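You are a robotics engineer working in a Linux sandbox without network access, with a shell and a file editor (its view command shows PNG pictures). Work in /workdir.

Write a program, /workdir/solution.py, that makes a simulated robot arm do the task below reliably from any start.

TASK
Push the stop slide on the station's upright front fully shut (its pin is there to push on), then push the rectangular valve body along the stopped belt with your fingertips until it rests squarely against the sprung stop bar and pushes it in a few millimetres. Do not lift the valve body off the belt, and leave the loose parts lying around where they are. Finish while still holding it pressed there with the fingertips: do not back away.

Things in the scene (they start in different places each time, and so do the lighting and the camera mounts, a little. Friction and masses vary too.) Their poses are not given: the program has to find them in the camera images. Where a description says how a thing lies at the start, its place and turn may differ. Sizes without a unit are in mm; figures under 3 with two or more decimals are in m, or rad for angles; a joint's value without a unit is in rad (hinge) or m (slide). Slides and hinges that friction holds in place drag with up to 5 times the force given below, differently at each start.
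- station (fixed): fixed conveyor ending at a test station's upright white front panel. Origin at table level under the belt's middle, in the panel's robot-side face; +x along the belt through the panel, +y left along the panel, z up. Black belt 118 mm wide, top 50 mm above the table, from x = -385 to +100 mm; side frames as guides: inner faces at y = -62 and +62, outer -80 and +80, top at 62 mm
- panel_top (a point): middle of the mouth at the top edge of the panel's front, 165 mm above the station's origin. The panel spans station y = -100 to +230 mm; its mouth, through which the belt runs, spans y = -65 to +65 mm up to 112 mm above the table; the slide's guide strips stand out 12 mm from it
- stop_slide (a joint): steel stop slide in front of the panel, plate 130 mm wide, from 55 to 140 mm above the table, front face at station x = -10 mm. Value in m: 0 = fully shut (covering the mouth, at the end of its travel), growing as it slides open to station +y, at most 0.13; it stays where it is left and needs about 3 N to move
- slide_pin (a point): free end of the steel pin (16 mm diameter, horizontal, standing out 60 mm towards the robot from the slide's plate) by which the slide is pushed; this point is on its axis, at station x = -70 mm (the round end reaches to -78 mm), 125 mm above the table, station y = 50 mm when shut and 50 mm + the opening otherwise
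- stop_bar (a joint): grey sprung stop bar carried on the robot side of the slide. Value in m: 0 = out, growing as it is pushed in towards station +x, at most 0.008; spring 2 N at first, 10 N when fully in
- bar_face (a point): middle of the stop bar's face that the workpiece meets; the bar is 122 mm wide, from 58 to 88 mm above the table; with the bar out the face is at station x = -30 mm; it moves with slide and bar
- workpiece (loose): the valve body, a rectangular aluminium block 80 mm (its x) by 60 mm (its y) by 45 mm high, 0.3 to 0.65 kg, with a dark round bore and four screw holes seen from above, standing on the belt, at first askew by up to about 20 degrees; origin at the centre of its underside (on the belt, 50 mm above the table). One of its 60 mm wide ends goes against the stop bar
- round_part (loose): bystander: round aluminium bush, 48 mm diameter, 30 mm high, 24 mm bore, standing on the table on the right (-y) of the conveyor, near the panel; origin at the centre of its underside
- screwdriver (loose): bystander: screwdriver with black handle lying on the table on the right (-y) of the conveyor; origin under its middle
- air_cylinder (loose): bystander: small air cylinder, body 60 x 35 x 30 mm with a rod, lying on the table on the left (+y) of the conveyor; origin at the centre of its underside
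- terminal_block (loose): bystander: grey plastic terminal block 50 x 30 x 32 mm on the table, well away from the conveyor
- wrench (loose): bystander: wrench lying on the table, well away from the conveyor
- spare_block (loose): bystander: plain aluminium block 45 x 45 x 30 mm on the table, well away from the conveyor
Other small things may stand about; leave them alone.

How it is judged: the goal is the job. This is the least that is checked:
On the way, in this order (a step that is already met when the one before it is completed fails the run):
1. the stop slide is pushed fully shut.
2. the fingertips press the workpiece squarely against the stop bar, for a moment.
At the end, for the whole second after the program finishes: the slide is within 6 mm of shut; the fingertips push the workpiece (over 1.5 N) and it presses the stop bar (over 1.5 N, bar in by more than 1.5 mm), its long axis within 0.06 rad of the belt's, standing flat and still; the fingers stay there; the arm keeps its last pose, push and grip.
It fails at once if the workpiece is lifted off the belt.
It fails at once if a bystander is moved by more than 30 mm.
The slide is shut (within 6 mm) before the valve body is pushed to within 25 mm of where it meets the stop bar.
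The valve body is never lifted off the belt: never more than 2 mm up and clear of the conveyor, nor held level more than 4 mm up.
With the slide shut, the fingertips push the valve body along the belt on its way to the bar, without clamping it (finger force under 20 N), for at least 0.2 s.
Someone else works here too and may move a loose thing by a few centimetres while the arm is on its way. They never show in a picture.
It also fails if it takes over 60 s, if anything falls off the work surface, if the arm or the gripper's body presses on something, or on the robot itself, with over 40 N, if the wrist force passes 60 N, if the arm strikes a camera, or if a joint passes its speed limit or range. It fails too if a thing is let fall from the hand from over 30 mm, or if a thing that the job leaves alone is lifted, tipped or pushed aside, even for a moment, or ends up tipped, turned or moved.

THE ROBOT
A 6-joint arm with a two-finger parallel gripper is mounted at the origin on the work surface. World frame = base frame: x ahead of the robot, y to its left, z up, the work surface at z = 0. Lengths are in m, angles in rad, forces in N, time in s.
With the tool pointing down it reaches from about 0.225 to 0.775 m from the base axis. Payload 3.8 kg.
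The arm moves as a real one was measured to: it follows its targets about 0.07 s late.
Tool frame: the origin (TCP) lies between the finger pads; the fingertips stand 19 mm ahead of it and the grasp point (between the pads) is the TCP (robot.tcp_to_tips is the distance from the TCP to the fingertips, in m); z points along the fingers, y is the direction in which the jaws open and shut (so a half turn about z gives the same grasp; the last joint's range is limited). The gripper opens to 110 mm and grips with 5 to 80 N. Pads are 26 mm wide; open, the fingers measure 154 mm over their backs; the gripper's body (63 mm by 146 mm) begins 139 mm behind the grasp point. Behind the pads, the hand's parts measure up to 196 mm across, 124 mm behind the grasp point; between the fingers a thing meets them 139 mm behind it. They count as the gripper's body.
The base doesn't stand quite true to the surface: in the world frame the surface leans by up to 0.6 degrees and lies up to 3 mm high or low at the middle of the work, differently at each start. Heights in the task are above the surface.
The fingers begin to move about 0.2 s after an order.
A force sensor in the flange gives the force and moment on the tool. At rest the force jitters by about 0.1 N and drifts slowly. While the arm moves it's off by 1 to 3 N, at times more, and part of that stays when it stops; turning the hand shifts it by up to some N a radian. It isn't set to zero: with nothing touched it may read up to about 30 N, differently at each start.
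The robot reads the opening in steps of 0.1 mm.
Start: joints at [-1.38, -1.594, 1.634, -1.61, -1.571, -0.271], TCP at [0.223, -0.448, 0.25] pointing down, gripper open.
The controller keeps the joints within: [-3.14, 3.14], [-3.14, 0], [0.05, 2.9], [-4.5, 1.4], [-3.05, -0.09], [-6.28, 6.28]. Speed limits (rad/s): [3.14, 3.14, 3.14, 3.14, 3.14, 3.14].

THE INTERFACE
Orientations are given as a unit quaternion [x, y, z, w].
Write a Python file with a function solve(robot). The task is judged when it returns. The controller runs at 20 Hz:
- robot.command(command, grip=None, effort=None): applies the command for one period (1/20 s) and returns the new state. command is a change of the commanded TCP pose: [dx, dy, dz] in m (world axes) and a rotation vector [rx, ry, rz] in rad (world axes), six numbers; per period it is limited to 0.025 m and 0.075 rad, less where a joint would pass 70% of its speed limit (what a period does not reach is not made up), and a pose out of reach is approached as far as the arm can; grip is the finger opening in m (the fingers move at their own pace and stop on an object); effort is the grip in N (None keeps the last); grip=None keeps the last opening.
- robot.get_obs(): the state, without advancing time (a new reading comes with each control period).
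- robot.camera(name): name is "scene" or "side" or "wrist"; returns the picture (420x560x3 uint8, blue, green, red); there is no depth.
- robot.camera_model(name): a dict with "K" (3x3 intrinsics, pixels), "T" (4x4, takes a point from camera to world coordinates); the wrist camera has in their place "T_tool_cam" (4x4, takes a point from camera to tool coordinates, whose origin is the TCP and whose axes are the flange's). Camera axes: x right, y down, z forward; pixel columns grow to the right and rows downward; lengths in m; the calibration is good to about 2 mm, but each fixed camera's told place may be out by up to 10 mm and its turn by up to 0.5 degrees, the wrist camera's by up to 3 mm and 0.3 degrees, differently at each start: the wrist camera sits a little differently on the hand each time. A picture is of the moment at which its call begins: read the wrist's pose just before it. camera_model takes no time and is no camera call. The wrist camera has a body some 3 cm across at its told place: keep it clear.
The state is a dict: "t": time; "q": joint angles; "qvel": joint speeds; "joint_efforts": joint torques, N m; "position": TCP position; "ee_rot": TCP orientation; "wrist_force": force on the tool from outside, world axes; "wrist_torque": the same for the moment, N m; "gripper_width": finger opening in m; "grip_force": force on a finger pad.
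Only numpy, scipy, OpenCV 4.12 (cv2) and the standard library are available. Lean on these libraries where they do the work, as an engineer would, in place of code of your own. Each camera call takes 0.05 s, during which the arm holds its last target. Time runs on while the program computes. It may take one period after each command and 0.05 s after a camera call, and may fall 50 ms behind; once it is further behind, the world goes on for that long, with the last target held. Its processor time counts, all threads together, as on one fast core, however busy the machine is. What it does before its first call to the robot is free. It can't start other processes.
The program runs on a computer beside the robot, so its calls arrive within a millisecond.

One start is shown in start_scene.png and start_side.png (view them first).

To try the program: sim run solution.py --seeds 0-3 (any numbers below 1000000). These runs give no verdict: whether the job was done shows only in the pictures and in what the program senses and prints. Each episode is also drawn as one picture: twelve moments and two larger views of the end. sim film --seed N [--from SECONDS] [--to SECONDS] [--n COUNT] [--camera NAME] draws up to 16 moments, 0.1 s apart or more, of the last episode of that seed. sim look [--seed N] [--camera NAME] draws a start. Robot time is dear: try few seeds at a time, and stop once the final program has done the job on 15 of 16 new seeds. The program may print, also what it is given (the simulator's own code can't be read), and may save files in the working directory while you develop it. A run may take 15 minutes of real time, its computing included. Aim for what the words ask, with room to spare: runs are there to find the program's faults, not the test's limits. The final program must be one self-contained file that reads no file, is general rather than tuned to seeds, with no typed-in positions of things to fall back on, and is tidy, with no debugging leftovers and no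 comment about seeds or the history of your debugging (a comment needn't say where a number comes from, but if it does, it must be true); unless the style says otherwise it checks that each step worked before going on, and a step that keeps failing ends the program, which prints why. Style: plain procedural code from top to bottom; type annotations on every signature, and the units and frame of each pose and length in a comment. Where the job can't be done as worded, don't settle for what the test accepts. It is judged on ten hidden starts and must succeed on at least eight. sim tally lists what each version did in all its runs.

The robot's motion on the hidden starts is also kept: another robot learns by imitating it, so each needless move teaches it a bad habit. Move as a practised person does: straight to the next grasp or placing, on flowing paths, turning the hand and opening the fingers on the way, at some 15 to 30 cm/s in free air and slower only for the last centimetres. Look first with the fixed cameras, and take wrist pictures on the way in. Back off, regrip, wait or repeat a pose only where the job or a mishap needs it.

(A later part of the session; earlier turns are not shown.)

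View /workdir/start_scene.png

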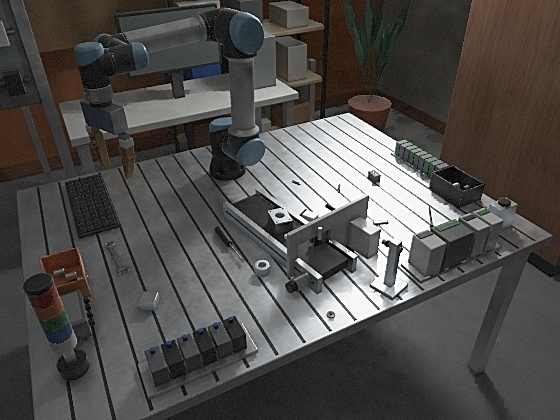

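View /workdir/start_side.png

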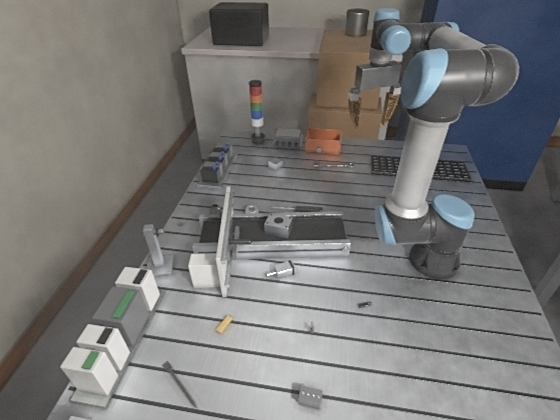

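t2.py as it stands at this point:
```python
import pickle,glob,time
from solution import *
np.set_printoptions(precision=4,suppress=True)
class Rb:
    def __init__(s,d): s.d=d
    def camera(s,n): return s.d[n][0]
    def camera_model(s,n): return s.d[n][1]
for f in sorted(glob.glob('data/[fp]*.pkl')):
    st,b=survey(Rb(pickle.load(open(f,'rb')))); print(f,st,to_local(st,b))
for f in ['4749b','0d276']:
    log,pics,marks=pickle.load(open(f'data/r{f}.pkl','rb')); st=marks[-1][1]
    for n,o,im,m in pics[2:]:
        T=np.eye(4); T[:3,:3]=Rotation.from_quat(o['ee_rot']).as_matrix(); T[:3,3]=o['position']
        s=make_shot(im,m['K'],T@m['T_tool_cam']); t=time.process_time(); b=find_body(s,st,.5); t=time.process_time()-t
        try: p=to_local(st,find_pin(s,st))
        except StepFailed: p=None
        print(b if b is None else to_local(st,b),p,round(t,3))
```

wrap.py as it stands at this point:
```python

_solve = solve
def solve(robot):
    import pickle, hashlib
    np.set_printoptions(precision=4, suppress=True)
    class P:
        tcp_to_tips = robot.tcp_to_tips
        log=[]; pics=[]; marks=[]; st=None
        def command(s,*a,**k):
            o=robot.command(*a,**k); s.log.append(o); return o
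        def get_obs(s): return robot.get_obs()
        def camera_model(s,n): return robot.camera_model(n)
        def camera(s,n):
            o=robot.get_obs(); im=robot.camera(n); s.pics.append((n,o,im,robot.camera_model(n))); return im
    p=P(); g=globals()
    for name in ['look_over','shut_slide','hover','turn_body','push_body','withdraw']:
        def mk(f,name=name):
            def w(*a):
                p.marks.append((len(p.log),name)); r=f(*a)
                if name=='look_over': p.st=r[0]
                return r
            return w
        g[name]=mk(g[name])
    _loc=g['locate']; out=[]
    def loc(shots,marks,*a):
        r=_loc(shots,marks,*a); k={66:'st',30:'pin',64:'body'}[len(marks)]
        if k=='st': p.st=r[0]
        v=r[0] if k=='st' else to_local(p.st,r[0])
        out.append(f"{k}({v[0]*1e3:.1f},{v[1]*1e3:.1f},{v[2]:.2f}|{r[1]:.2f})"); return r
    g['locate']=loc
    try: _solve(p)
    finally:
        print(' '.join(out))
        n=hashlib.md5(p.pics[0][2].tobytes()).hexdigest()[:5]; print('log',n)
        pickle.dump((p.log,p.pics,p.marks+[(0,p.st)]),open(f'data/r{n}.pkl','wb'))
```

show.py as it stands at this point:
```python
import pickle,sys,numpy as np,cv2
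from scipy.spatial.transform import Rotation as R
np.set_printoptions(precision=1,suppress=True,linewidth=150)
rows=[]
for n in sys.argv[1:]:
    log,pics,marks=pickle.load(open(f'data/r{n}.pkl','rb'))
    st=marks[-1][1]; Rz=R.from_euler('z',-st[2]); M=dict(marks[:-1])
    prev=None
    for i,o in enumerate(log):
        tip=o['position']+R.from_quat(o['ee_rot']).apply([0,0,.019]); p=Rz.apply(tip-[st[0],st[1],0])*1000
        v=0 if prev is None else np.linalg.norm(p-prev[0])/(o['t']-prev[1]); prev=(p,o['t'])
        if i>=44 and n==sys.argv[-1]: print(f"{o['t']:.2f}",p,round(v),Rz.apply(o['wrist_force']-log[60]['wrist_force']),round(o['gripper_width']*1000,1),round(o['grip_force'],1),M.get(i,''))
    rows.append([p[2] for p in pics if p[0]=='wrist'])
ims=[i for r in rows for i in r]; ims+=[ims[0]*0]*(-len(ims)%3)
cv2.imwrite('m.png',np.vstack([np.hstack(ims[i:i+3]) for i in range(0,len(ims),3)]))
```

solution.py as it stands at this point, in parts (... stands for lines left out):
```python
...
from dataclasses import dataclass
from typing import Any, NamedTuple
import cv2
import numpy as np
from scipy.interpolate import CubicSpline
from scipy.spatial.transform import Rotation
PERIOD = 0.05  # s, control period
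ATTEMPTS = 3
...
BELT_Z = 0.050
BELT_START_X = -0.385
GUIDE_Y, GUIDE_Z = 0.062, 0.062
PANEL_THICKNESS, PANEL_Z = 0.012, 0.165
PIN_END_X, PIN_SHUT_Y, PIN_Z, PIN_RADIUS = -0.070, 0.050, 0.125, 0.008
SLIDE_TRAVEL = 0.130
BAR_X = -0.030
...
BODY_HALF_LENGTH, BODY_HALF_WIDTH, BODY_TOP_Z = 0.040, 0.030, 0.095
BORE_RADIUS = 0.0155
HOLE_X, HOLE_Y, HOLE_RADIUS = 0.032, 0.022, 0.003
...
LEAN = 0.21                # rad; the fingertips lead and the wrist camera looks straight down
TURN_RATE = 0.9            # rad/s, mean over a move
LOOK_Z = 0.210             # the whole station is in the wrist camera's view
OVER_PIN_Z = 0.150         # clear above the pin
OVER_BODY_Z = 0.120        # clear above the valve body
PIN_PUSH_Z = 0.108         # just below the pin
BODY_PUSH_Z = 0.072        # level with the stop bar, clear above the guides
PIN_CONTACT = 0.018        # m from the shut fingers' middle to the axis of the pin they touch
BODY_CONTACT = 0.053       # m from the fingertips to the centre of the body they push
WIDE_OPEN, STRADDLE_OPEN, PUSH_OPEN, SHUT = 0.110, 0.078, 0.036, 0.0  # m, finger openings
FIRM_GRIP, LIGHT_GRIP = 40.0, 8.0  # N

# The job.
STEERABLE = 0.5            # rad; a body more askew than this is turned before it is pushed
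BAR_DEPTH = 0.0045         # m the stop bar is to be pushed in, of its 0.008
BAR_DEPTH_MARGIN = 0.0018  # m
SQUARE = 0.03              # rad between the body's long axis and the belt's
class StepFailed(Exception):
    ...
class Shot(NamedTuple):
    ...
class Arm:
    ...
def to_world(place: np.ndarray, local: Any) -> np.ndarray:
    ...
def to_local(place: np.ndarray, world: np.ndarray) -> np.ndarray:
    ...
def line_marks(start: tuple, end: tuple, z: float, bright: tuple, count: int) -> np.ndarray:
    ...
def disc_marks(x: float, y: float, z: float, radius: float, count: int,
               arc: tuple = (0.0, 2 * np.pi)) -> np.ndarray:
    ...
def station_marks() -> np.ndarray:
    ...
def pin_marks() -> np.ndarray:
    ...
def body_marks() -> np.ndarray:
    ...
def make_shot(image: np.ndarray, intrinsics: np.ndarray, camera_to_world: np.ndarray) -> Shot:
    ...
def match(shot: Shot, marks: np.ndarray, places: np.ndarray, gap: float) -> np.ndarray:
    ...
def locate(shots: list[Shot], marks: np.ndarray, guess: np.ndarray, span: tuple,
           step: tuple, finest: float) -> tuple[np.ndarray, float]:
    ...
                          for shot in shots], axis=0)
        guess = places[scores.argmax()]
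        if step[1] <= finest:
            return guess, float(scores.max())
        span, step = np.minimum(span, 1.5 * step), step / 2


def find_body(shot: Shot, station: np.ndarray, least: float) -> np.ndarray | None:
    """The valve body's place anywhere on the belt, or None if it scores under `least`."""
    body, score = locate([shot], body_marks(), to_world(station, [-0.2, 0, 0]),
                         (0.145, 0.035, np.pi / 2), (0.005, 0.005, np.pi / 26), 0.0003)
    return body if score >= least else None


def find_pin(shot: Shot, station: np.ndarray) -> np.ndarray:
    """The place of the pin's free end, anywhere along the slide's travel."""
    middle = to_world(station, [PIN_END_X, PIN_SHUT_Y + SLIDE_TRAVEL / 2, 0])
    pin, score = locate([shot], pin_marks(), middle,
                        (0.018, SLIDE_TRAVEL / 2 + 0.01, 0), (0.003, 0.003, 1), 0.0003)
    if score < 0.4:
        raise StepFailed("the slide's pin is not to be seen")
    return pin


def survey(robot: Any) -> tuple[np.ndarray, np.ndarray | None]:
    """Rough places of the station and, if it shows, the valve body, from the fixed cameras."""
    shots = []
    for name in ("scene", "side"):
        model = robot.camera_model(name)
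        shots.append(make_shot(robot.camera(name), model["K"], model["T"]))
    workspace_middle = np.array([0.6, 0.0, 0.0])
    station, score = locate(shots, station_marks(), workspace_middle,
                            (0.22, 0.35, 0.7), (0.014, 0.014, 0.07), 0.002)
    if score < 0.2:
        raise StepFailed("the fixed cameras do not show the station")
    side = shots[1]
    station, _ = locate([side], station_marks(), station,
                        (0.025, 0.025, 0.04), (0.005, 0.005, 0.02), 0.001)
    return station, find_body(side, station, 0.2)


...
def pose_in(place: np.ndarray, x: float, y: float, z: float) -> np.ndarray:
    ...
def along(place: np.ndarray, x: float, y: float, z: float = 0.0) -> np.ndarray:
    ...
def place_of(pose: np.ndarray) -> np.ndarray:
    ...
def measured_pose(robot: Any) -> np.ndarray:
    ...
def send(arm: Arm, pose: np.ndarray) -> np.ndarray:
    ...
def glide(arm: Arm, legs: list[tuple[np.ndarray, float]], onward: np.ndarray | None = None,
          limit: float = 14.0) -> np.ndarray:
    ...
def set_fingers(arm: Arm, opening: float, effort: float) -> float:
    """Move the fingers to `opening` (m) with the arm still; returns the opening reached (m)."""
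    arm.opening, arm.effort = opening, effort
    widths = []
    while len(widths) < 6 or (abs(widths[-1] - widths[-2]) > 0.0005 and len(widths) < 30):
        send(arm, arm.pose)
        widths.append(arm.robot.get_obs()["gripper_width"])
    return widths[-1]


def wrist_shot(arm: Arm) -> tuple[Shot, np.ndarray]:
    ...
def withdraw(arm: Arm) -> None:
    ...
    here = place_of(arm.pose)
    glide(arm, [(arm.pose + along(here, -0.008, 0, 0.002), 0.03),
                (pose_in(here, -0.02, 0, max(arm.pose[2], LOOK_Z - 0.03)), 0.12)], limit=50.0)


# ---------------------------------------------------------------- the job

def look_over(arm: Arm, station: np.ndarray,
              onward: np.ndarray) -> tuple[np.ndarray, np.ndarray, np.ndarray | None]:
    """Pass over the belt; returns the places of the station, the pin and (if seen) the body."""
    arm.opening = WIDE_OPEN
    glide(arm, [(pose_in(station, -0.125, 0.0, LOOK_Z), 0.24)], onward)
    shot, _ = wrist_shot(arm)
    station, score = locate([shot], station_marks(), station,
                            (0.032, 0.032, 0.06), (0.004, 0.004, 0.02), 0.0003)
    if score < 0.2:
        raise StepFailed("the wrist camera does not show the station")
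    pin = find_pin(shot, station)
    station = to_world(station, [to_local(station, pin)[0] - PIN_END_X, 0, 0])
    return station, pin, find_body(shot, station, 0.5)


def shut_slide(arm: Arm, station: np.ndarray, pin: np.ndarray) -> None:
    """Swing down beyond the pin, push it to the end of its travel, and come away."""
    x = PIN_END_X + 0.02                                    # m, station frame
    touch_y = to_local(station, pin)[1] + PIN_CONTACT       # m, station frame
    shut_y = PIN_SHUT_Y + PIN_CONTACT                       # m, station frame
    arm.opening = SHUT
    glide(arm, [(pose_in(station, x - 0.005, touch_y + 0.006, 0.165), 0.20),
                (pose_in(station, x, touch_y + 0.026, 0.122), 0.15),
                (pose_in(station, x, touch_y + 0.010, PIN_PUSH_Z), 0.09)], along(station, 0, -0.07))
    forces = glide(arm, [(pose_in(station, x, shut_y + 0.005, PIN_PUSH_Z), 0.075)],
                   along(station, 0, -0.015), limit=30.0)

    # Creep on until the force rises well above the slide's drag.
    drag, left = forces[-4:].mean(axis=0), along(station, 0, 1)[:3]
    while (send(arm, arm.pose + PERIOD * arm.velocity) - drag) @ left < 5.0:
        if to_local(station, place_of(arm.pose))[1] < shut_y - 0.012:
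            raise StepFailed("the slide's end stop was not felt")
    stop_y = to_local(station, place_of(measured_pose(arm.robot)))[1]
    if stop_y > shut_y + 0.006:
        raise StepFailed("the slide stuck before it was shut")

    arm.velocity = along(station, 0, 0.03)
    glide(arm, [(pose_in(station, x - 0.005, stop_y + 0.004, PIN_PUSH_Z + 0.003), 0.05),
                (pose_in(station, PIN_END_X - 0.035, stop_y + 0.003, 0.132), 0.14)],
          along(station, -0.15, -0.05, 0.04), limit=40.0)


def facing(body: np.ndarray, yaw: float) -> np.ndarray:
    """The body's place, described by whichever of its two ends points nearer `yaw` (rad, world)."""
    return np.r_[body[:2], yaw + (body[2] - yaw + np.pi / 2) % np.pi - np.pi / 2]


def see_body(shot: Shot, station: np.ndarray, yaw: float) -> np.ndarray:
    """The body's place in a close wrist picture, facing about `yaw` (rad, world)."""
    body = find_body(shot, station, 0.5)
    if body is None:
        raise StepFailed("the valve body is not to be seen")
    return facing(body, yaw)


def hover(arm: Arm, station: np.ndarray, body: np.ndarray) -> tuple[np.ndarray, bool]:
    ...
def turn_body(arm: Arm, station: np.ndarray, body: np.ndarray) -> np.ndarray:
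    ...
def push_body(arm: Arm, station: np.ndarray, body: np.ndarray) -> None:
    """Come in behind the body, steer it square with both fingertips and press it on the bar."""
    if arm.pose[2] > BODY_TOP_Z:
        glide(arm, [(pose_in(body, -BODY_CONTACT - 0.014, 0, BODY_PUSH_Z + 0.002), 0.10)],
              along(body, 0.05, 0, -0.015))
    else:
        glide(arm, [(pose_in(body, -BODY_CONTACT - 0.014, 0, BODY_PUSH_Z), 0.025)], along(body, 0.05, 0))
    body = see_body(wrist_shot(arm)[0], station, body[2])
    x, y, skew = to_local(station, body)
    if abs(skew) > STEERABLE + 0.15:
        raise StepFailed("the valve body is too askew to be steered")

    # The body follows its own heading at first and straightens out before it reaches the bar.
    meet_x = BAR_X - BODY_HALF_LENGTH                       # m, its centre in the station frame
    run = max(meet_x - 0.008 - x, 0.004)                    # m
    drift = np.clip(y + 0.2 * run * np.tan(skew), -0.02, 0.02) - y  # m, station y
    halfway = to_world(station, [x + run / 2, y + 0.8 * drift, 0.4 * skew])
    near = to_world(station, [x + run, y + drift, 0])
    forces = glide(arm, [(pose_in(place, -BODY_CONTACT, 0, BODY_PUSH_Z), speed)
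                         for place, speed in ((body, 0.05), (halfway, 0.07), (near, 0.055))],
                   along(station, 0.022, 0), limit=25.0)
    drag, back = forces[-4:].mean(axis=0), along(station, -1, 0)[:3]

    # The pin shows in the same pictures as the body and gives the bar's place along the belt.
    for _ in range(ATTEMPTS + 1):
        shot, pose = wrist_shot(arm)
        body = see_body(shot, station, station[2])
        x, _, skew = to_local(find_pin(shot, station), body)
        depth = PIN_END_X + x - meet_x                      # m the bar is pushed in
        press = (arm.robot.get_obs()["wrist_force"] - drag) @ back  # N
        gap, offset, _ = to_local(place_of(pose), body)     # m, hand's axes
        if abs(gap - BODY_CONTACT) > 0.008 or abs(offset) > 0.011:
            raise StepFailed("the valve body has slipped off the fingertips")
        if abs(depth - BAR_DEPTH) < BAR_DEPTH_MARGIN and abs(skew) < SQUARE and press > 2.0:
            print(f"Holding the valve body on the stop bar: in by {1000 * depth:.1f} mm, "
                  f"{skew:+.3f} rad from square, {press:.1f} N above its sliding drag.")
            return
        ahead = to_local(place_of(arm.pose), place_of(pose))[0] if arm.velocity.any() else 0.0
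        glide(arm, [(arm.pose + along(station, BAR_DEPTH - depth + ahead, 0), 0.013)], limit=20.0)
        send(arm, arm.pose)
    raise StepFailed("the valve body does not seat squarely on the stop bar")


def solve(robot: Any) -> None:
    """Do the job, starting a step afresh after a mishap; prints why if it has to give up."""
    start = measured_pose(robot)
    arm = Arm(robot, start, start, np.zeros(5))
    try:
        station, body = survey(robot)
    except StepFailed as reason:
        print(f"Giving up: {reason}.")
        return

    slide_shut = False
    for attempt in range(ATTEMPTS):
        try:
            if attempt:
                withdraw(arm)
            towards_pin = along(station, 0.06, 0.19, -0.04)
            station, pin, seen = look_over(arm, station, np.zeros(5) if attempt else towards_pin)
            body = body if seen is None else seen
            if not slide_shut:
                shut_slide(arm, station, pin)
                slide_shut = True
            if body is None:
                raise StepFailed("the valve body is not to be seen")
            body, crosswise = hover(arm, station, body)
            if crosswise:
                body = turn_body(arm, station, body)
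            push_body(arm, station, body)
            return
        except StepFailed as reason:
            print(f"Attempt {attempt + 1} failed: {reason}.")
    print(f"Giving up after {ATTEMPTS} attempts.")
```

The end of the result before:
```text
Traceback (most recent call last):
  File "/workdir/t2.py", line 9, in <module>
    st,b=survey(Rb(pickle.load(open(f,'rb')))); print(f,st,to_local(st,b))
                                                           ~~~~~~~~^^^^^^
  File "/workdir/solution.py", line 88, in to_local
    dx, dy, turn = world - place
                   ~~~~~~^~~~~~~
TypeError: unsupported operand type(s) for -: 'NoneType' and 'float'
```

```bash
cd /workdir; python3 - <<'E'
s=open('solution.py').read()
s=s.replace('''def find_body(shot: Shot, station: np.ndarray, least: float) -> np.ndarray | None:
    """The valve body's place anywhere on the belt, or None if it scores under `least`."""''','''def find_body(shot: Shot, station: np.ndarray, finest: float = 0.0003,
              least: float = 0.5) -> np.ndarray | None:
    """The valve body's place on the belt, to `finest` m, or None if it scores under `least`."""''')
s=s.replace("np.pi / 26), 0.0003)","np.pi / 26), finest)").replace("find_body(side, station, 0.2)","find_body(side, station, finest=0.0007, least=0.2)").replace("find_body(shot, station, 0.5)","find_body(shot, station)")
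open('solution.py','w').write(s)
E
sed -i 's/find_body(s,st,.5)/find_body(s,st)/' t2.py; OPENBLAS_NUM_THREADS=1 python3 t2.py
```

```text
data/f0d276.pkl [ 0.6778 -0.1235  0.03  ] [-0.1718 -0.0046 -0.2266]
data/f152f6.pkl [ 0.6598 -0.0804 -0.0538] [-0.1265 -0.004   0.0755]
data/f170f3.pkl [ 0.699   0.0564 -0.1125] [-0.1597  0.0088  0.2417]
data/f4749b.pkl [ 0.6499 -0.0209 -0.1675] [-0.1519 -0.0019 -1.5708]
data/f6868c.pkl [ 0.7114  0.0008 -0.1562] [-0.1426 -0.005  -0.2417]
data/fe35bd.pkl [ 0.7064  0.0437 -0.0813] [-0.1717 -0.0043 -0.3323]
data/p0.pkl [0.6061 0.1393 0.1825] [-0.1605 -0.0012 -0.0604]
data/p1.pkl [ 0.6911 -0.0369 -0.1888] [-0.1328  0.0115  0.151 ]
None [-0.0694  0.1675  0.    ] 0.037
[-0.1534 -0.0017 -1.5481] None 0.039
[-0.1528 -0.0016 -1.5481] None 0.041
[-0.093   0.0077 -1.5632] [-0.0691  0.0488  0.    ] 0.038
[-0.062   0.0077 -1.5595] [-0.0694  0.0483  0.    ] 0.039
None [-0.0693  0.1208  0.    ] 0.033
[-0.1695 -0.0008 -0.2379] None 0.038
[-0.1693 -0.0011 -0.2379] None 0.044
[-0.0813 -0.0016  0.    ] [-0.0563  0.0398  0.    ] 0.039
[-0.0661 -0.0014  0.    ] [-0.0788  0.04    0.    ] 0.036
```

```bash
cd /workdir; python3 - <<'E'
s=open('solution.py').read()
a=s.index("    # The pin shows in the same pictures"); b=s.index("        press = ")
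s=s[:a]+'''    # Each picture says how far there is still to go; the last one confirms the result.
    for _ in range(ATTEMPTS + 1):
        shot, pose = wrist_shot(arm)
        body = see_body(shot, station, station[2])
        x, _, skew = to_local(station, body)
        depth = x - meet_x                                  # m the bar is pushed in
'''+s[b:]
a=s.index("        ahead = to_local"); b=s.index("        send(arm, arm.pose)\n    raise")
s=s[:a]+'''        lead = to_local(place_of(pose), place_of(arm.pose))[0]  # m the target is ahead of the hand
        further = BAR_DEPTH - depth + GIVE - lead           # m
        glide(arm, [(arm.pose + along(station, further, 0), 0.014)], limit=20.0)
'''+s[b:]
s=s.replace("WIDE_OPEN, STRADDLE_OPEN, PUSH","GIVE = 0.0015              # m that arm and fingers yield when pressing the bar\nWIDE_OPEN, STRADDLE_OPEN, PUSH")
s=s.replace('''            towards_pin = along(station, 0.06, 0.19, -0.04)
            station, pin, seen = look_over(arm, station, np.zeros(5) if attempt else towards_pin)
            body = body if seen is None else seen
            if not slide_shut:
                shut_slide(arm, station, pin)
                slide_shut = True
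''','''            towards_pin = along(station, 0.06, 0.19, -0.04)
            shot = look_over(arm, station, None if attempt else towards_pin)
            if not slide_shut:
                station, pin = see_station(shot, station)
            seen = find_body(shot, station)
            body = body if seen is None else seen
            if not slide_shut:
                shut_slide(arm, station, pin)
                slide_shut = True
''')
a=s.index("def look_over"); b=s.index("def shut_slide")
s=s[:a]+'''def look_over(arm: Arm, station: np.ndarray, onward: np.ndarray | None) -> Shot:
    """Pass over the belt with the velocity `onward` and take a wrist picture of the station."""
    arm.opening = WIDE_OPEN
    glide(arm, [(pose_in(station, -0.125, 0.0, LOOK_Z), 0.24)], onward)
    return wrist_shot(arm)[0]


'''+s[b:]
a=s.index("def find_pin"); b=s.index("def survey")
c=s.index("def facing"); d=s.index("def hover")
fac=s[c:d]; s=s[:c]+s[d:]
s=s[:a]+fac+'''def see_station(shot: Shot, rough: np.ndarray) -> tuple[np.ndarray, np.ndarray]:
    """The places of the station and of the pin's free end in a wrist picture from above."""
    station, score = locate([shot], station_marks(), rough,
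                            (0.032, 0.032, 0.06), (0.004, 0.004, 0.02), 0.0003)
    if score < 0.2:
        raise StepFailed("the wrist camera does not show the station")
    mid_travel = to_world(station, [PIN_END_X, PIN_SHUT_Y + SLIDE_TRAVEL / 2, 0])
    pin, score = locate([shot], pin_marks(), mid_travel,
                        (0.015, SLIDE_TRAVEL / 2 + 0.01, 0), (0.003, 0.003, 1), 0.0003)
    if score < 0.4:
        raise StepFailed("the slide's pin is not to be seen")
    # The pin's end lies nearly under the camera, so it gives the station's x best.
    return to_world(station, [to_local(station, pin)[0] - PIN_END_X, 0, 0]), pin


'''+s[b:]
open('solution.py','w').write(s)
w=open('wrap.py').read()
w=w.replace("['look_over',","['look_over','see_station',").replace("if name=='look_over'","if name=='see_station'")
open('wrap.py','w').write(w)
E
cat solution.py wrap.py > dev.py; sim run dev.py --seeds 1-4
```

```text
seed 1: ran (11.97 s, 0.07 s of it while the program computed)
  peaks (forces smoothed over 0.04 s; joint_speed as a share of its limit): {'wrist_N': 14.37, 'joint_speed': 0.25}
  printed:
    Holding the valve body on the stop bar: in by 4.5 mm, -0.004 rad from square, 6.6 N above its sliding drag.
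    st(609.2,136.0,0.18|0.49) st(606.1,139.3,0.18|0.64) body(-160.5,-1.2,-0.06|0.41) st(605.9,142.8,0.19|0.50) pin(-70.6,121.9,0.00|0.66) body(-160.3,-1.7,-0.06|0.76) body(-159.2,-0.4,-0.06|0.73) body(-158.9,-0.5,-0.06|0.73) body(-80.0,-1.6,0.00|0.74) body(-65.5,-1.6,-0.00|0.74)
    log 14190
seed 2: ran (16.87 s, 0.07 s of it while the program computed)
  peaks (forces smoothed over 0.04 s; joint_speed as a share of its limit): {'wrist_N': 18.87, 'joint_speed': 0.49}
  printed:
    Holding the valve body on the stop bar: in by 4.4 mm, -0.000 rad from square, 8.2 N above its sliding drag.
    st(644.8,-21.3,-0.16|0.49) st(649.9,-20.9,-0.17|0.59) body(-151.9,-1.9,-1.57|0.37) st(637.8,-35.4,-0.15|0.50) pin(-69.2,168.1,0.00|0.79) body(-153.6,-0.8,-1.55|0.77) body(-153.9,1.4,-1.55|0.79) body(-153.8,-0.5,0.00|0.79) body(-80.9,-0.8,0.00|0.79) body(-65.6,-0.8,0.00|0.76)
    log 4749b
seed 3: ran (11.42 s, 0.07 s of it while the program computed)
  peaks (forces smoothed over 0.04 s; joint_speed as a share of its limit): {'wrist_N': 19.9, 'joint_speed': 0.19}
  printed:
    Holding the valve body on the stop bar: in by 4.4 mm, +0.000 rad from square, 7.5 N above its sliding drag.
    st(679.7,-124.6,0.04|0.60) st(677.8,-123.5,0.03|0.58) body(-171.8,-4.6,-0.23|0.28) st(674.7,-120.3,0.05|0.50) pin(-69.2,120.8,0.00|0.78) body(-170.6,-1.9,-0.24|0.77) body(-170.5,-0.7,-0.24|0.78) body(-170.4,-0.9,-0.24|0.78) body(-79.2,-5.8,0.00|0.79) body(-65.6,-5.6,0.00|0.75)
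    log 0d276
seed 4: ran (11.62 s, 0.07 s of it while the program computed)
  peaks (forces smoothed over 0.04 s; joint_speed as a share of its limit): {'wrist_N': 15.69, 'joint_speed': 0.22}
  printed:
    Holding the valve body on the stop bar: in by 4.5 mm, -0.004 rad from square, 7.5 N above its sliding drag.
    st(699.2,8.7,-0.13|0.45) st(711.4,0.8,-0.16|0.56) body(-142.6,-5.0,-0.24|0.41) st(714.6,-6.3,-0.15|0.45) pin(-69.8,154.4,0.00|0.78) body(-145.4,-2.8,-0.23|0.77) body(-144.8,-2.0,-0.23|0.78) body(-144.5,-2.0,-0.23|0.78) body(-77.7,-5.3,0.00|0.77) body(-65.5,-5.3,-0.00|0.76)
    log 6868c
seed 1 drawn, picture: /workdir/pics/film_15_1.png
seed 2 drawn, picture: /workdir/pics/film_15_2.png
seed 3 drawn, picture: /workdir/pics/film_15_3.png
seed 4 drawn, picture: /workdir/pics/film_15_4.png
4 run
```

```bash
cd /workdir; sed -i 's/if i>=44 and n==sys.argv\[-1\]/if (i%2==0 or i in M) and n==sys.argv[-1]/; s/,p,round(v),/,p,round(v),round(np.arctan2(-R.from_quat(o["ee_rot"]).as_matrix()[0,1],R.from_quat(o["ee_rot"]).as_matrix()[1,1])-st[2],2),/' show.py; python3 show.py 14190 4749b; sim film --seed 2 --from 6 --to 15 --n 16 --camera side
```

View /workdir/m.png

```text
0.22 [-347.7 -470.9  231.1] 0 -0.95 [ 0.2 -0.8 -0.5] 110.5 0.0 look_over
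0.32 [-346.8 -469.1  231.1] 30 -0.95 [-0.  -1.4 -1.3] 110.5 0.0 
0.42 [-343.9 -463.6  231.1] 72 -0.94 [ 0.1 -1.6 -1.7] 110.2 0.0 
0.52 [-339.1 -454.5  231.4] 112 -0.91 [-0.  -2.4 -1.3] 110.0 0.0 
0.62 [-332.6 -442.2  231.6] 148 -0.88 [ 0.  -0.7 -1. ] 110.0 0.0 
0.72 [-324.6 -426.9  231.8] 180 -0.84 [ 0.9 -1.4  0.2] 110.0 0.0 
0.82 [-315.2 -408.9  232.1] 210 -0.79 [ 0.7 -1.2  0.8] 110.0 0.0 
0.92 [-304.6 -388.5  232.2] 236 -0.74 [ 0.5 -2.1 -0.5] 110.0 0.0 
1.02 [-293.  -366.1  232.3] 257 -0.69 [ 0.8 -1.1  0.4] 110.0 0.0 
1.12 [-280.7 -341.8  232.3] 277 -0.63 [ 1.  -1.   0.1] 110.0 0.0 
1.22 [-267.5 -316.   232.2] 293 -0.57 [-0.5 -1.9 -0.3] 110.0 0.0 
1.32 [-253.9 -289.   232. ] 305 -0.51 [ 0.  -2.5 -1.3] 110.0 0.0 
1.42 [-240.  -261.   231.5] 315 -0.44 [ 1.7 -1.6 -3.7] 110.0 0.0 
1.52 [-225.9 -232.4  230.9] 320 -0.38 [ 1.7  0.6 -1.3] 110.0 0.0 
1.62 [-211.9 -203.4  230. ] 322 -0.32 [ 0.9  0.3 -1.6] 110.0 0.0 
1.72 [-198.  -174.4  228.9] 322 -0.26 [ 0.7 -0.7 -2.1] 110.0 0.0 
1.82 [-184.4 -145.6  227.6] 317 -0.21 [ 0.8  1.3 -1.8] 110.0 0.0 
1.92 [-171.4 -117.3  226. ] 310 -0.16 [-0.8 -0.4  1.1] 110.0 0.0 
2.02 [-159.1  -89.8  224. ] 299 -0.12 [-1.2  1.1 -0.6] 110.0 0.0 
2.12 [-147.6  -63.4  221.6] 285 -0.08 [ 0.1  1.  -1.1] 110.0 0.0 
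2.22 [-137.2  -38.4  218.9] 268 -0.05 [ 0.   1.2 -1.1] 110.0 0.0 
2.32 [-127.9  -15.   215.8] 248 -0.03 [ 0.6  0.6 -0.6] 110.0 0.0 
2.42 [-120.     6.3  212.3] 224 -0.02 [-1.1  1.  -0.1] 110.0 0.0 
2.57 [-110.9   33.8  206.5] 182 -0.01 [-1.8 -4.8  1. ] 110.0 0.0 shut_slide
2.67 [-103.7   54.3  203. ] 225 -0.01 [-1.3  0.4 -1.3] 110.0 0.0 
2.77 [-96.5  74.4 200.5] 214 -0.01 [-0.3  1.3 -1.8] 100.9 0.0 
2.87 [-89.2  94.5 198.4] 216 -0.01 [-0.7  0.6 -0.3] 64.5 0.0 
2.97 [-81.7 114.5 196.1] 213 -0.01 [ 0.4 -0.4  0.4] 23.1 0.0 
3.07 [-74.5 133.8 192.9] 208 -0.01 [-0.4  0.4 -0.1] 2.8 0.0 
3.17 [-67.9 152.2 188.2] 198 -0.0 [0.5 0.5 0. ] 0.4 0.0 
3.27 [-62.  169.1 181.5] 189 -0.0 [0. 0. 0.] 0.4 0.0 
3.37 [-57.2 184.2 172. ] 183 -0.0 [0.2 0.1 0.5] 0.4 0.0 
3.47 [-53.6 197.  159.3] 184 0.0 [-0.8  0.6  0.8] 0.4 0.0 
3.57 [-51.5 206.7 144.2] 177 0.0 [0.1 1.9 0.1] 0.4 0.0 
3.67 [-50.4 211.6 129.4] 148 0.0 [ 0.2  0.1 -0.3] 0.4 0.0 
3.77 [-50.1 210.6 117.7] 109 0.0 [-0.7  2.  -0.9] 0.4 0.0 
3.87 [-50.1 204.4 110.5] 92 0.0 [ 0.1  0.6 -0.5] 0.4 0.0 
3.97 [-50.2 196.7 107.9] 78 0.0 [ 0.4  0.7 -1.1] 0.4 0.0 
4.07 [-50.  189.2 107.9] 75 0.0 [ 1.3  0.7 -0.7] 0.4 0.0 
4.17 [-50.  182.7 108.3] 72 0.0 [-1.6 12.3  0.9] 0.4 5.5 
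4.27 [-50.1 174.3 108.3] 86 0.0 [ 0.9 12.2  0.1] 0.4 5.5 
4.37 [-50.2 165.3 108.2] 91 0.0 [-1.  12.   0.5] 0.4 5.4 
4.47 [-50.2 156.  108.1] 93 0.0 [-1.4 12.7  0.4] 0.4 5.4 
4.57 [-50.3 146.6 108.1] 95 0.0 [-0.6 12.7  0.2] 0.4 5.4 
4.67 [-50.3 137.2 108.1] 94 0.0 [-1.5 12.2  1.1] 0.4 5.4 
4.77 [-50.3 127.9 108.1] 92 0.0 [-1.4 12.3  0.4] 0.4 5.5 
4.87 [-50.4 118.9 108. ] 89 0.0 [-2.2 11.9  0.6] 0.4 5.5 
4.97 [-50.4 110.3 108. ] 84 0.0 [-3.3 11.4  0.7] 0.4 5.5 
5.07 [-50.3 102.3 108. ] 78 0.0 [-3.1 11.5  0.5] 0.4 5.5 
5.17 [-50.3  95.  108. ] 72 0.0 [-3.2 11.2  0.7] 0.4 5.5 
5.27 [-50.4  88.6 108. ] 62 0.0 [-3.  11.4  0.9] 0.4 5.4 
5.37 [-50.4  83.1 108. ] 52 0.0 [-4.1 12.   0.9] 0.4 5.4 
5.47 [-50.4  78.8 108. ] 41 0.0 [-3.6 10.9  1.1] 0.4 5.4 
5.57 [-50.4  75.8 108. ] 27 0.0 [-3.9 11.4  1.4] 0.4 5.3 
5.67 [-50.4  73.9 107.9] 16 0.0 [-3.4 11.1  0.9] 0.4 5.3 
5.77 [-50.4  72.5 107.9] 14 0.0 [-3.3 10.7  1.9] 0.4 5.3 
5.87 [-50.4  71.  107.9] 15 0.0 [-3.7 10.6  1.6] 0.4 5.3 
5.97 [-50.4  69.5 107.9] 15 0.0 [-4.1 11.6  1.4] 0.4 5.3 
6.07 [-50.4  68.7 108. ] 6 0.0 [-4.2 19.3  2.4] 0.4 9.1 
6.17 [-50.6  69.3 108.2] 11 0.0 [-0.3 11.8  0. ] 0.4 5.3 
6.27 [-52.4  70.8 109.5] 38 0.0 [ 1.3 -1.1 -1.2] 0.4 0.0 
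6.37 [-58.4  73.8 112.6] 85 0.0 [ 0.6  1.6 -1.1] 0.4 0.0 
6.47 [-68.4  75.8 117.7] 124 0.0 [ 0.8  1.5 -0.5] 0.4 0.0 
6.57 [-81.5  76.  123.7] 149 0.0 [ 1.5  1.  -1.2] 0.4 0.0 
6.67 [-96.2  73.9 129.3] 161 0.0 [-0.3  0.  -1.3] 0.4 0.0 
6.72 [-103.7   72.   131.7] 162 -0.0 [ 1.3  1.8 -1.9] 0.4 0.0 hover
6.77 [-110.9   69.5  133.7] 159 -0.0 [ 1.4  1.1 -0.8] 0.4 0.0 
6.87 [-123.7   64.2  137.5] 139 -0.03 [0.5 0.7 0.6] 0.4 0.0 
6.97 [-134.3   58.7  141.1] 120 -0.09 [ 0.4  0.  -0.4] 26.5 0.0 
7.07 [-142.8   53.1  144.3] 103 -0.16 [-0.4  0.5 -0.7] 65.0 0.0 
7.17 [-149.4   47.4  147.3] 89 -0.26 [ 0.7  0.3 -0.1] 76.4 0.0 
7.27 [-154.3   41.7  150. ] 78 -0.37 [ 0.2 -0.8  1. ] 77.8 0.0 
7.37 [-157.8   36.   152.3] 68 -0.5 [-0.4  0.4 -0.3] 78.0 0.0 
7.47 [-160.    30.5  154.2] 61 -0.63 [ 0.6 -0.3 -0.4] 78.0 0.0 
7.57 [-161.1   25.3  155.8] 56 -0.76 [0.3 0.  0.1] 78.0 0.0 
7.67 [-161.3   20.3  157. ] 50 -0.9 [ 1.  -0.1 -0.3] 78.0 0.0 
7.77 [-160.8   15.6  157.7] 47 -1.03 [-1.3 -0.3 -0.8] 78.0 0.0 
7.87 [-159.8   11.4  158. ] 43 -1.16 [-0.8 -1.4 -0.4] 78.0 0.0 
7.97 [-158.4    7.7  157.7] 39 -1.27 [ 0.4 -1.6 -0.2] 78.0 0.0 
8.07 [-156.9    4.6  157. ] 34 -1.37 [-0.8 -0.6  0.9] 78.0 0.0 
8.17 [-155.5    2.1  155.8] 31 -1.45 [ 0.6 -2.2 -0.5] 78.0 0.0 
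8.27 [-154.4    0.4  154. ] 27 -1.51 [-0.6 -1.6 -0.6] 78.0 0.0 
8.37 [-153.6   -0.6  151.7] 26 -1.54 [-0.2 -1.5  0.1] 78.0 0.0 
8.52 [-153.6   -0.8  147.3] 28 -1.55 [ 0.1 -2.   1.1] 78.0 0.0 turn_body
8.62 [-153.4   -0.5  141. ] 79 -1.55 [-0.3 -2.4 -0. ] 78.0 0.0 
8.72 [-153.5    0.2  129.4] 125 -1.55 [ 0.5 -1.8 -0.8] 78.0 0.0 
8.82 [-153.8    1.   115.3] 144 -1.55 [ 0.2 -2.1 -0.3] 78.0 0.0 
8.92 [-154.     1.6  101.7] 132 -1.55 [-0.2 -1.6 -1.1] 78.0 0.0 
9.02 [-154.1    1.8   90.4] 106 -1.55 [-1.  -2.  -0.4] 78.0 0.0 
9.12 [-154.1    1.7   81.7] 80 -1.55 [ 0.1 -1.6 -0.1] 78.0 0.0 
9.22 [-154.1    1.6   75.7] 54 -1.55 [ 0.3 -1.6 -1.6] 78.0 0.0 
9.32 [-154.     1.4   72.6] 25 -1.55 [-0.3 -1.7 -0.8] 78.0 0.0 
9.42 [-154.     1.4   71.9] 3 -1.55 [-0.4 -1.5 -0.1] 78.0 0.0 
9.52 [-154.     1.4   72. ] 0 -1.55 [-0.3 -1.6  0.2] 78.0 0.0 
9.62 [-153.9    1.4   72. ] 1 -1.55 [-3.6 -1.8 -0. ] 59.4 7.9 
9.72 [-153.9    1.4   72.1] 1 -1.55 [-0.2 -1.4  1.5] 59.4 8.0 
9.82 [-153.9    1.4   72. ] 1 -1.54 [-0.4 -1.7 -0.2] 59.4 8.0 
9.92 [-153.9    1.3   72. ] 0 -1.5 [-0.1 -2.2 -0.9] 59.4 8.0 
10.02 [-153.9    1.3   72. ] 1 -1.43 [-0.6 -0.9  0.1] 59.4 8.0 
10.12 [-153.9    1.2   71.9] 1 -1.34 [ 0.8 -1.9 -1.6] 59.4 8.0 
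10.22 [-153.9    1.1   72. ] 2 -1.24 [ 0.4 -1.4 -0.7] 59.4 8.0 
10.32 [-153.9    1.1   71.9] 1 -1.12 [ 1.1 -1.6 -2.2] 59.4 8.0 
10.42 [-153.9    0.9   71.9] 2 -0.99 [ 0.5 -1.6 -1.3] 59.4 8.0 
10.52 [-154.     0.8   71.9] 2 -0.86 [ 1.3 -0.4 -1.5] 59.4 8.0 
10.62 [-154.     0.6   71.9] 1 -0.72 [ 1.5 -0.2 -2.1] 59.4 8.0 
10.72 [-154.     0.5   72. ] 2 -0.58 [ 1.4  0.6 -1.5] 59.4 8.0 
10.82 [-153.9    0.4   72. ] 1 -0.45 [ 1.1 -1.3 -1.2] 59.4 8.0 
10.92 [-153.9    0.3   72. ] 1 -0.33 [ 1.1 -0.4 -0.7] 59.4 8.0 
11.02 [-153.9    0.2   72. ] 2 -0.23 [ 0.7 -0.1 -1. ] 59.4 8.0 
11.12 [-153.8    0.1   72.1] 2 -0.14 [-0.1  0.5 -0.5] 59.4 8.0 
11.22 [-153.9    0.    72. ] 1 -0.07 [ 0.9  0.6 -0.3] 59.4 8.0 
11.32 [-153.9   -0.1   72. ] 1 -0.02 [ 0.6 -0.2 -0.7] 59.4 8.0 
11.42 [-153.8   -0.1   72. ] 0 -0.0 [ 1.2  0.4 -0.7] 57.8 40.0 
11.52 [-153.8   -0.1   72.1] 1 -0.0 [ 1.  -0.1 -0.9] 57.8 40.0 
11.62 [-153.8   -0.    72.1] 1 -0.0 [-0.   0.5 -0.5] 66.8 0.0 
11.72 [-153.9   -0.    72. ] 1 -0.0 [ 0.1  0.3 -0.3] 76.6 0.0 
11.82 [-153.9    0.    72. ] 1 0.0 [ 0.1  0.2 -0.3] 77.8 0.0 
11.92 [-155.2   -0.    72. ] 23 -0.0 [ 1.2  0.3 -0. ] 78.0 0.0 
12.02 [-162.2   -0.    72. ] 87 -0.0 [ 1.1  0.3 -0.8] 78.0 0.0 
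12.12 [-174.5   -0.    72. ] 133 0.0 [ 1.   0.5 -1.8] 78.0 0.0 
12.22 [-189.3   -0.    72. ] 150 0.0 [ 1.6  0.2 -0. ] 78.0 0.0 
12.32 [-203.6   -0.    72. ] 139 -0.0 [ 0.1  0.2 -0.3] 78.0 0.0 
12.37 [-209.8    0.    72.1] 123 0.0 [-0.9  1.2 -0.6] 78.0 0.0 push_body
12.42 [-214.9    0.    72.1] 102 0.0 [-0.5  0.4 -0.3] 78.0 0.0 
12.52 [-221.7    0.    72.1] 57 0.0 [ 0.5 -0.3 -1. ] 78.0 0.0 
12.62 [-224.3   -0.    72.1] 16 -0.0 [-0.3  0.  -0.5] 52.1 0.0 
12.72 [-223.1    0.    72. ] 21 0.0 [-0.1  0.1 -0.1] 37.9 0.0 
12.87 [-216.8   -0.    72. ] 42 0.0 [-1.8  0.9  0.1] 36.1 0.0 
12.97 [-211.7   -0.2   72.1] 50 -0.0 [ 0.2  0.4 -0.3] 36.0 0.0 
13.07 [-207.1   -0.5   72. ] 47 -0.0 [ 0.1  0.6 -0.8] 36.0 0.0 
13.17 [-201.9   -0.6   71.9] 53 0.0 [-0.9  0.4  0.3] 36.0 0.3 
13.27 [-195.5   -0.7   72. ] 66 -0.0 [-2.1  1.6  0.1] 36.0 0.9 
13.37 [-188.4   -0.7   71.9] 72 -0.0 [-1.5  0.4 -0.3] 36.0 0.7 
13.47 [-181.    -0.6   71.9] 75 -0.0 [-1.8  0.6  0.1] 36.0 0.8 
13.57 [-173.4   -0.5   71.9] 76 0.0 [-1.9  0.7 -0.5] 36.0 0.7 
13.67 [-165.9   -0.5   72. ] 75 -0.0 [-1.1  0.1  0.1] 36.0 0.7 
13.77 [-158.8   -0.4   71.9] 70 0.0 [-1.2  0.5 -0.6] 36.0 0.7 
13.87 [-152.1   -0.4   71.9] 65 -0.0 [-1.6  0.2 -0.6] 36.0 0.7 
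13.97 [-146.    -0.4   71.9] 59 0.0 [-1.9  0.9  0.3] 36.0 0.7 
14.07 [-140.6   -0.4   72. ] 51 -0.0 [-1.   0.4  0.2] 36.0 0.7 
14.17 [-136.1   -0.5   71.9] 42 0.0 [-0.1  0.4  0.7] 36.0 0.7 
14.27 [-132.7   -0.5   72. ] 32 -0.0 [-1.8  0.8 -0.2] 36.0 0.7 
14.42 [-129.3   -0.5   72. ] 20 -0.0 [-2.4  0.5  0.5] 36.0 1.1 
14.52 [-127.    -0.5   72. ] 24 -0.0 [-1.5  0.4 -0.3] 36.0 0.7 
14.62 [-124.9   -0.5   71.9] 21 -0.0 [-1.8  1.   0.5] 36.0 0.8 
14.72 [-122.9   -0.5   71.9] 20 -0.0 [-1.1  0.5 -0.2] 36.0 0.8 
14.82 [-121.    -0.5   72. ] 18 -0.0 [-2.2  0.2 -0.1] 36.0 0.8 
14.92 [-119.6   -0.5   71.8] 14 0.0 [-5.5  0.1  1.8] 36.0 2.4 
15.02 [-118.2   -0.5   71.8] 13 -0.0 [-6.8  0.1  2.7] 36.0 3.1 
15.12 [-117.    -0.5   71.7] 11 -0.0 [-8.3  0.4  3.4] 36.0 3.7 
15.22 [-116.1   -0.5   71.7] 8 -0.0 [-8.7  0.3  3.6] 36.0 4.1 
15.32 [-115.5   -0.5   71.7] 6 0.0 [-9.2  0.3  4.3] 36.0 4.4 
15.42 [-115.1   -0.5   71.7] 2 -0.0 [-9.   0.3  4.5] 36.0 4.6 
15.52 [-115.    -0.5   71.7] 1 -0.0 [-9.4  0.3  4.9] 36.0 4.6 
picture: /workdir/pics/part_0_2.png
```

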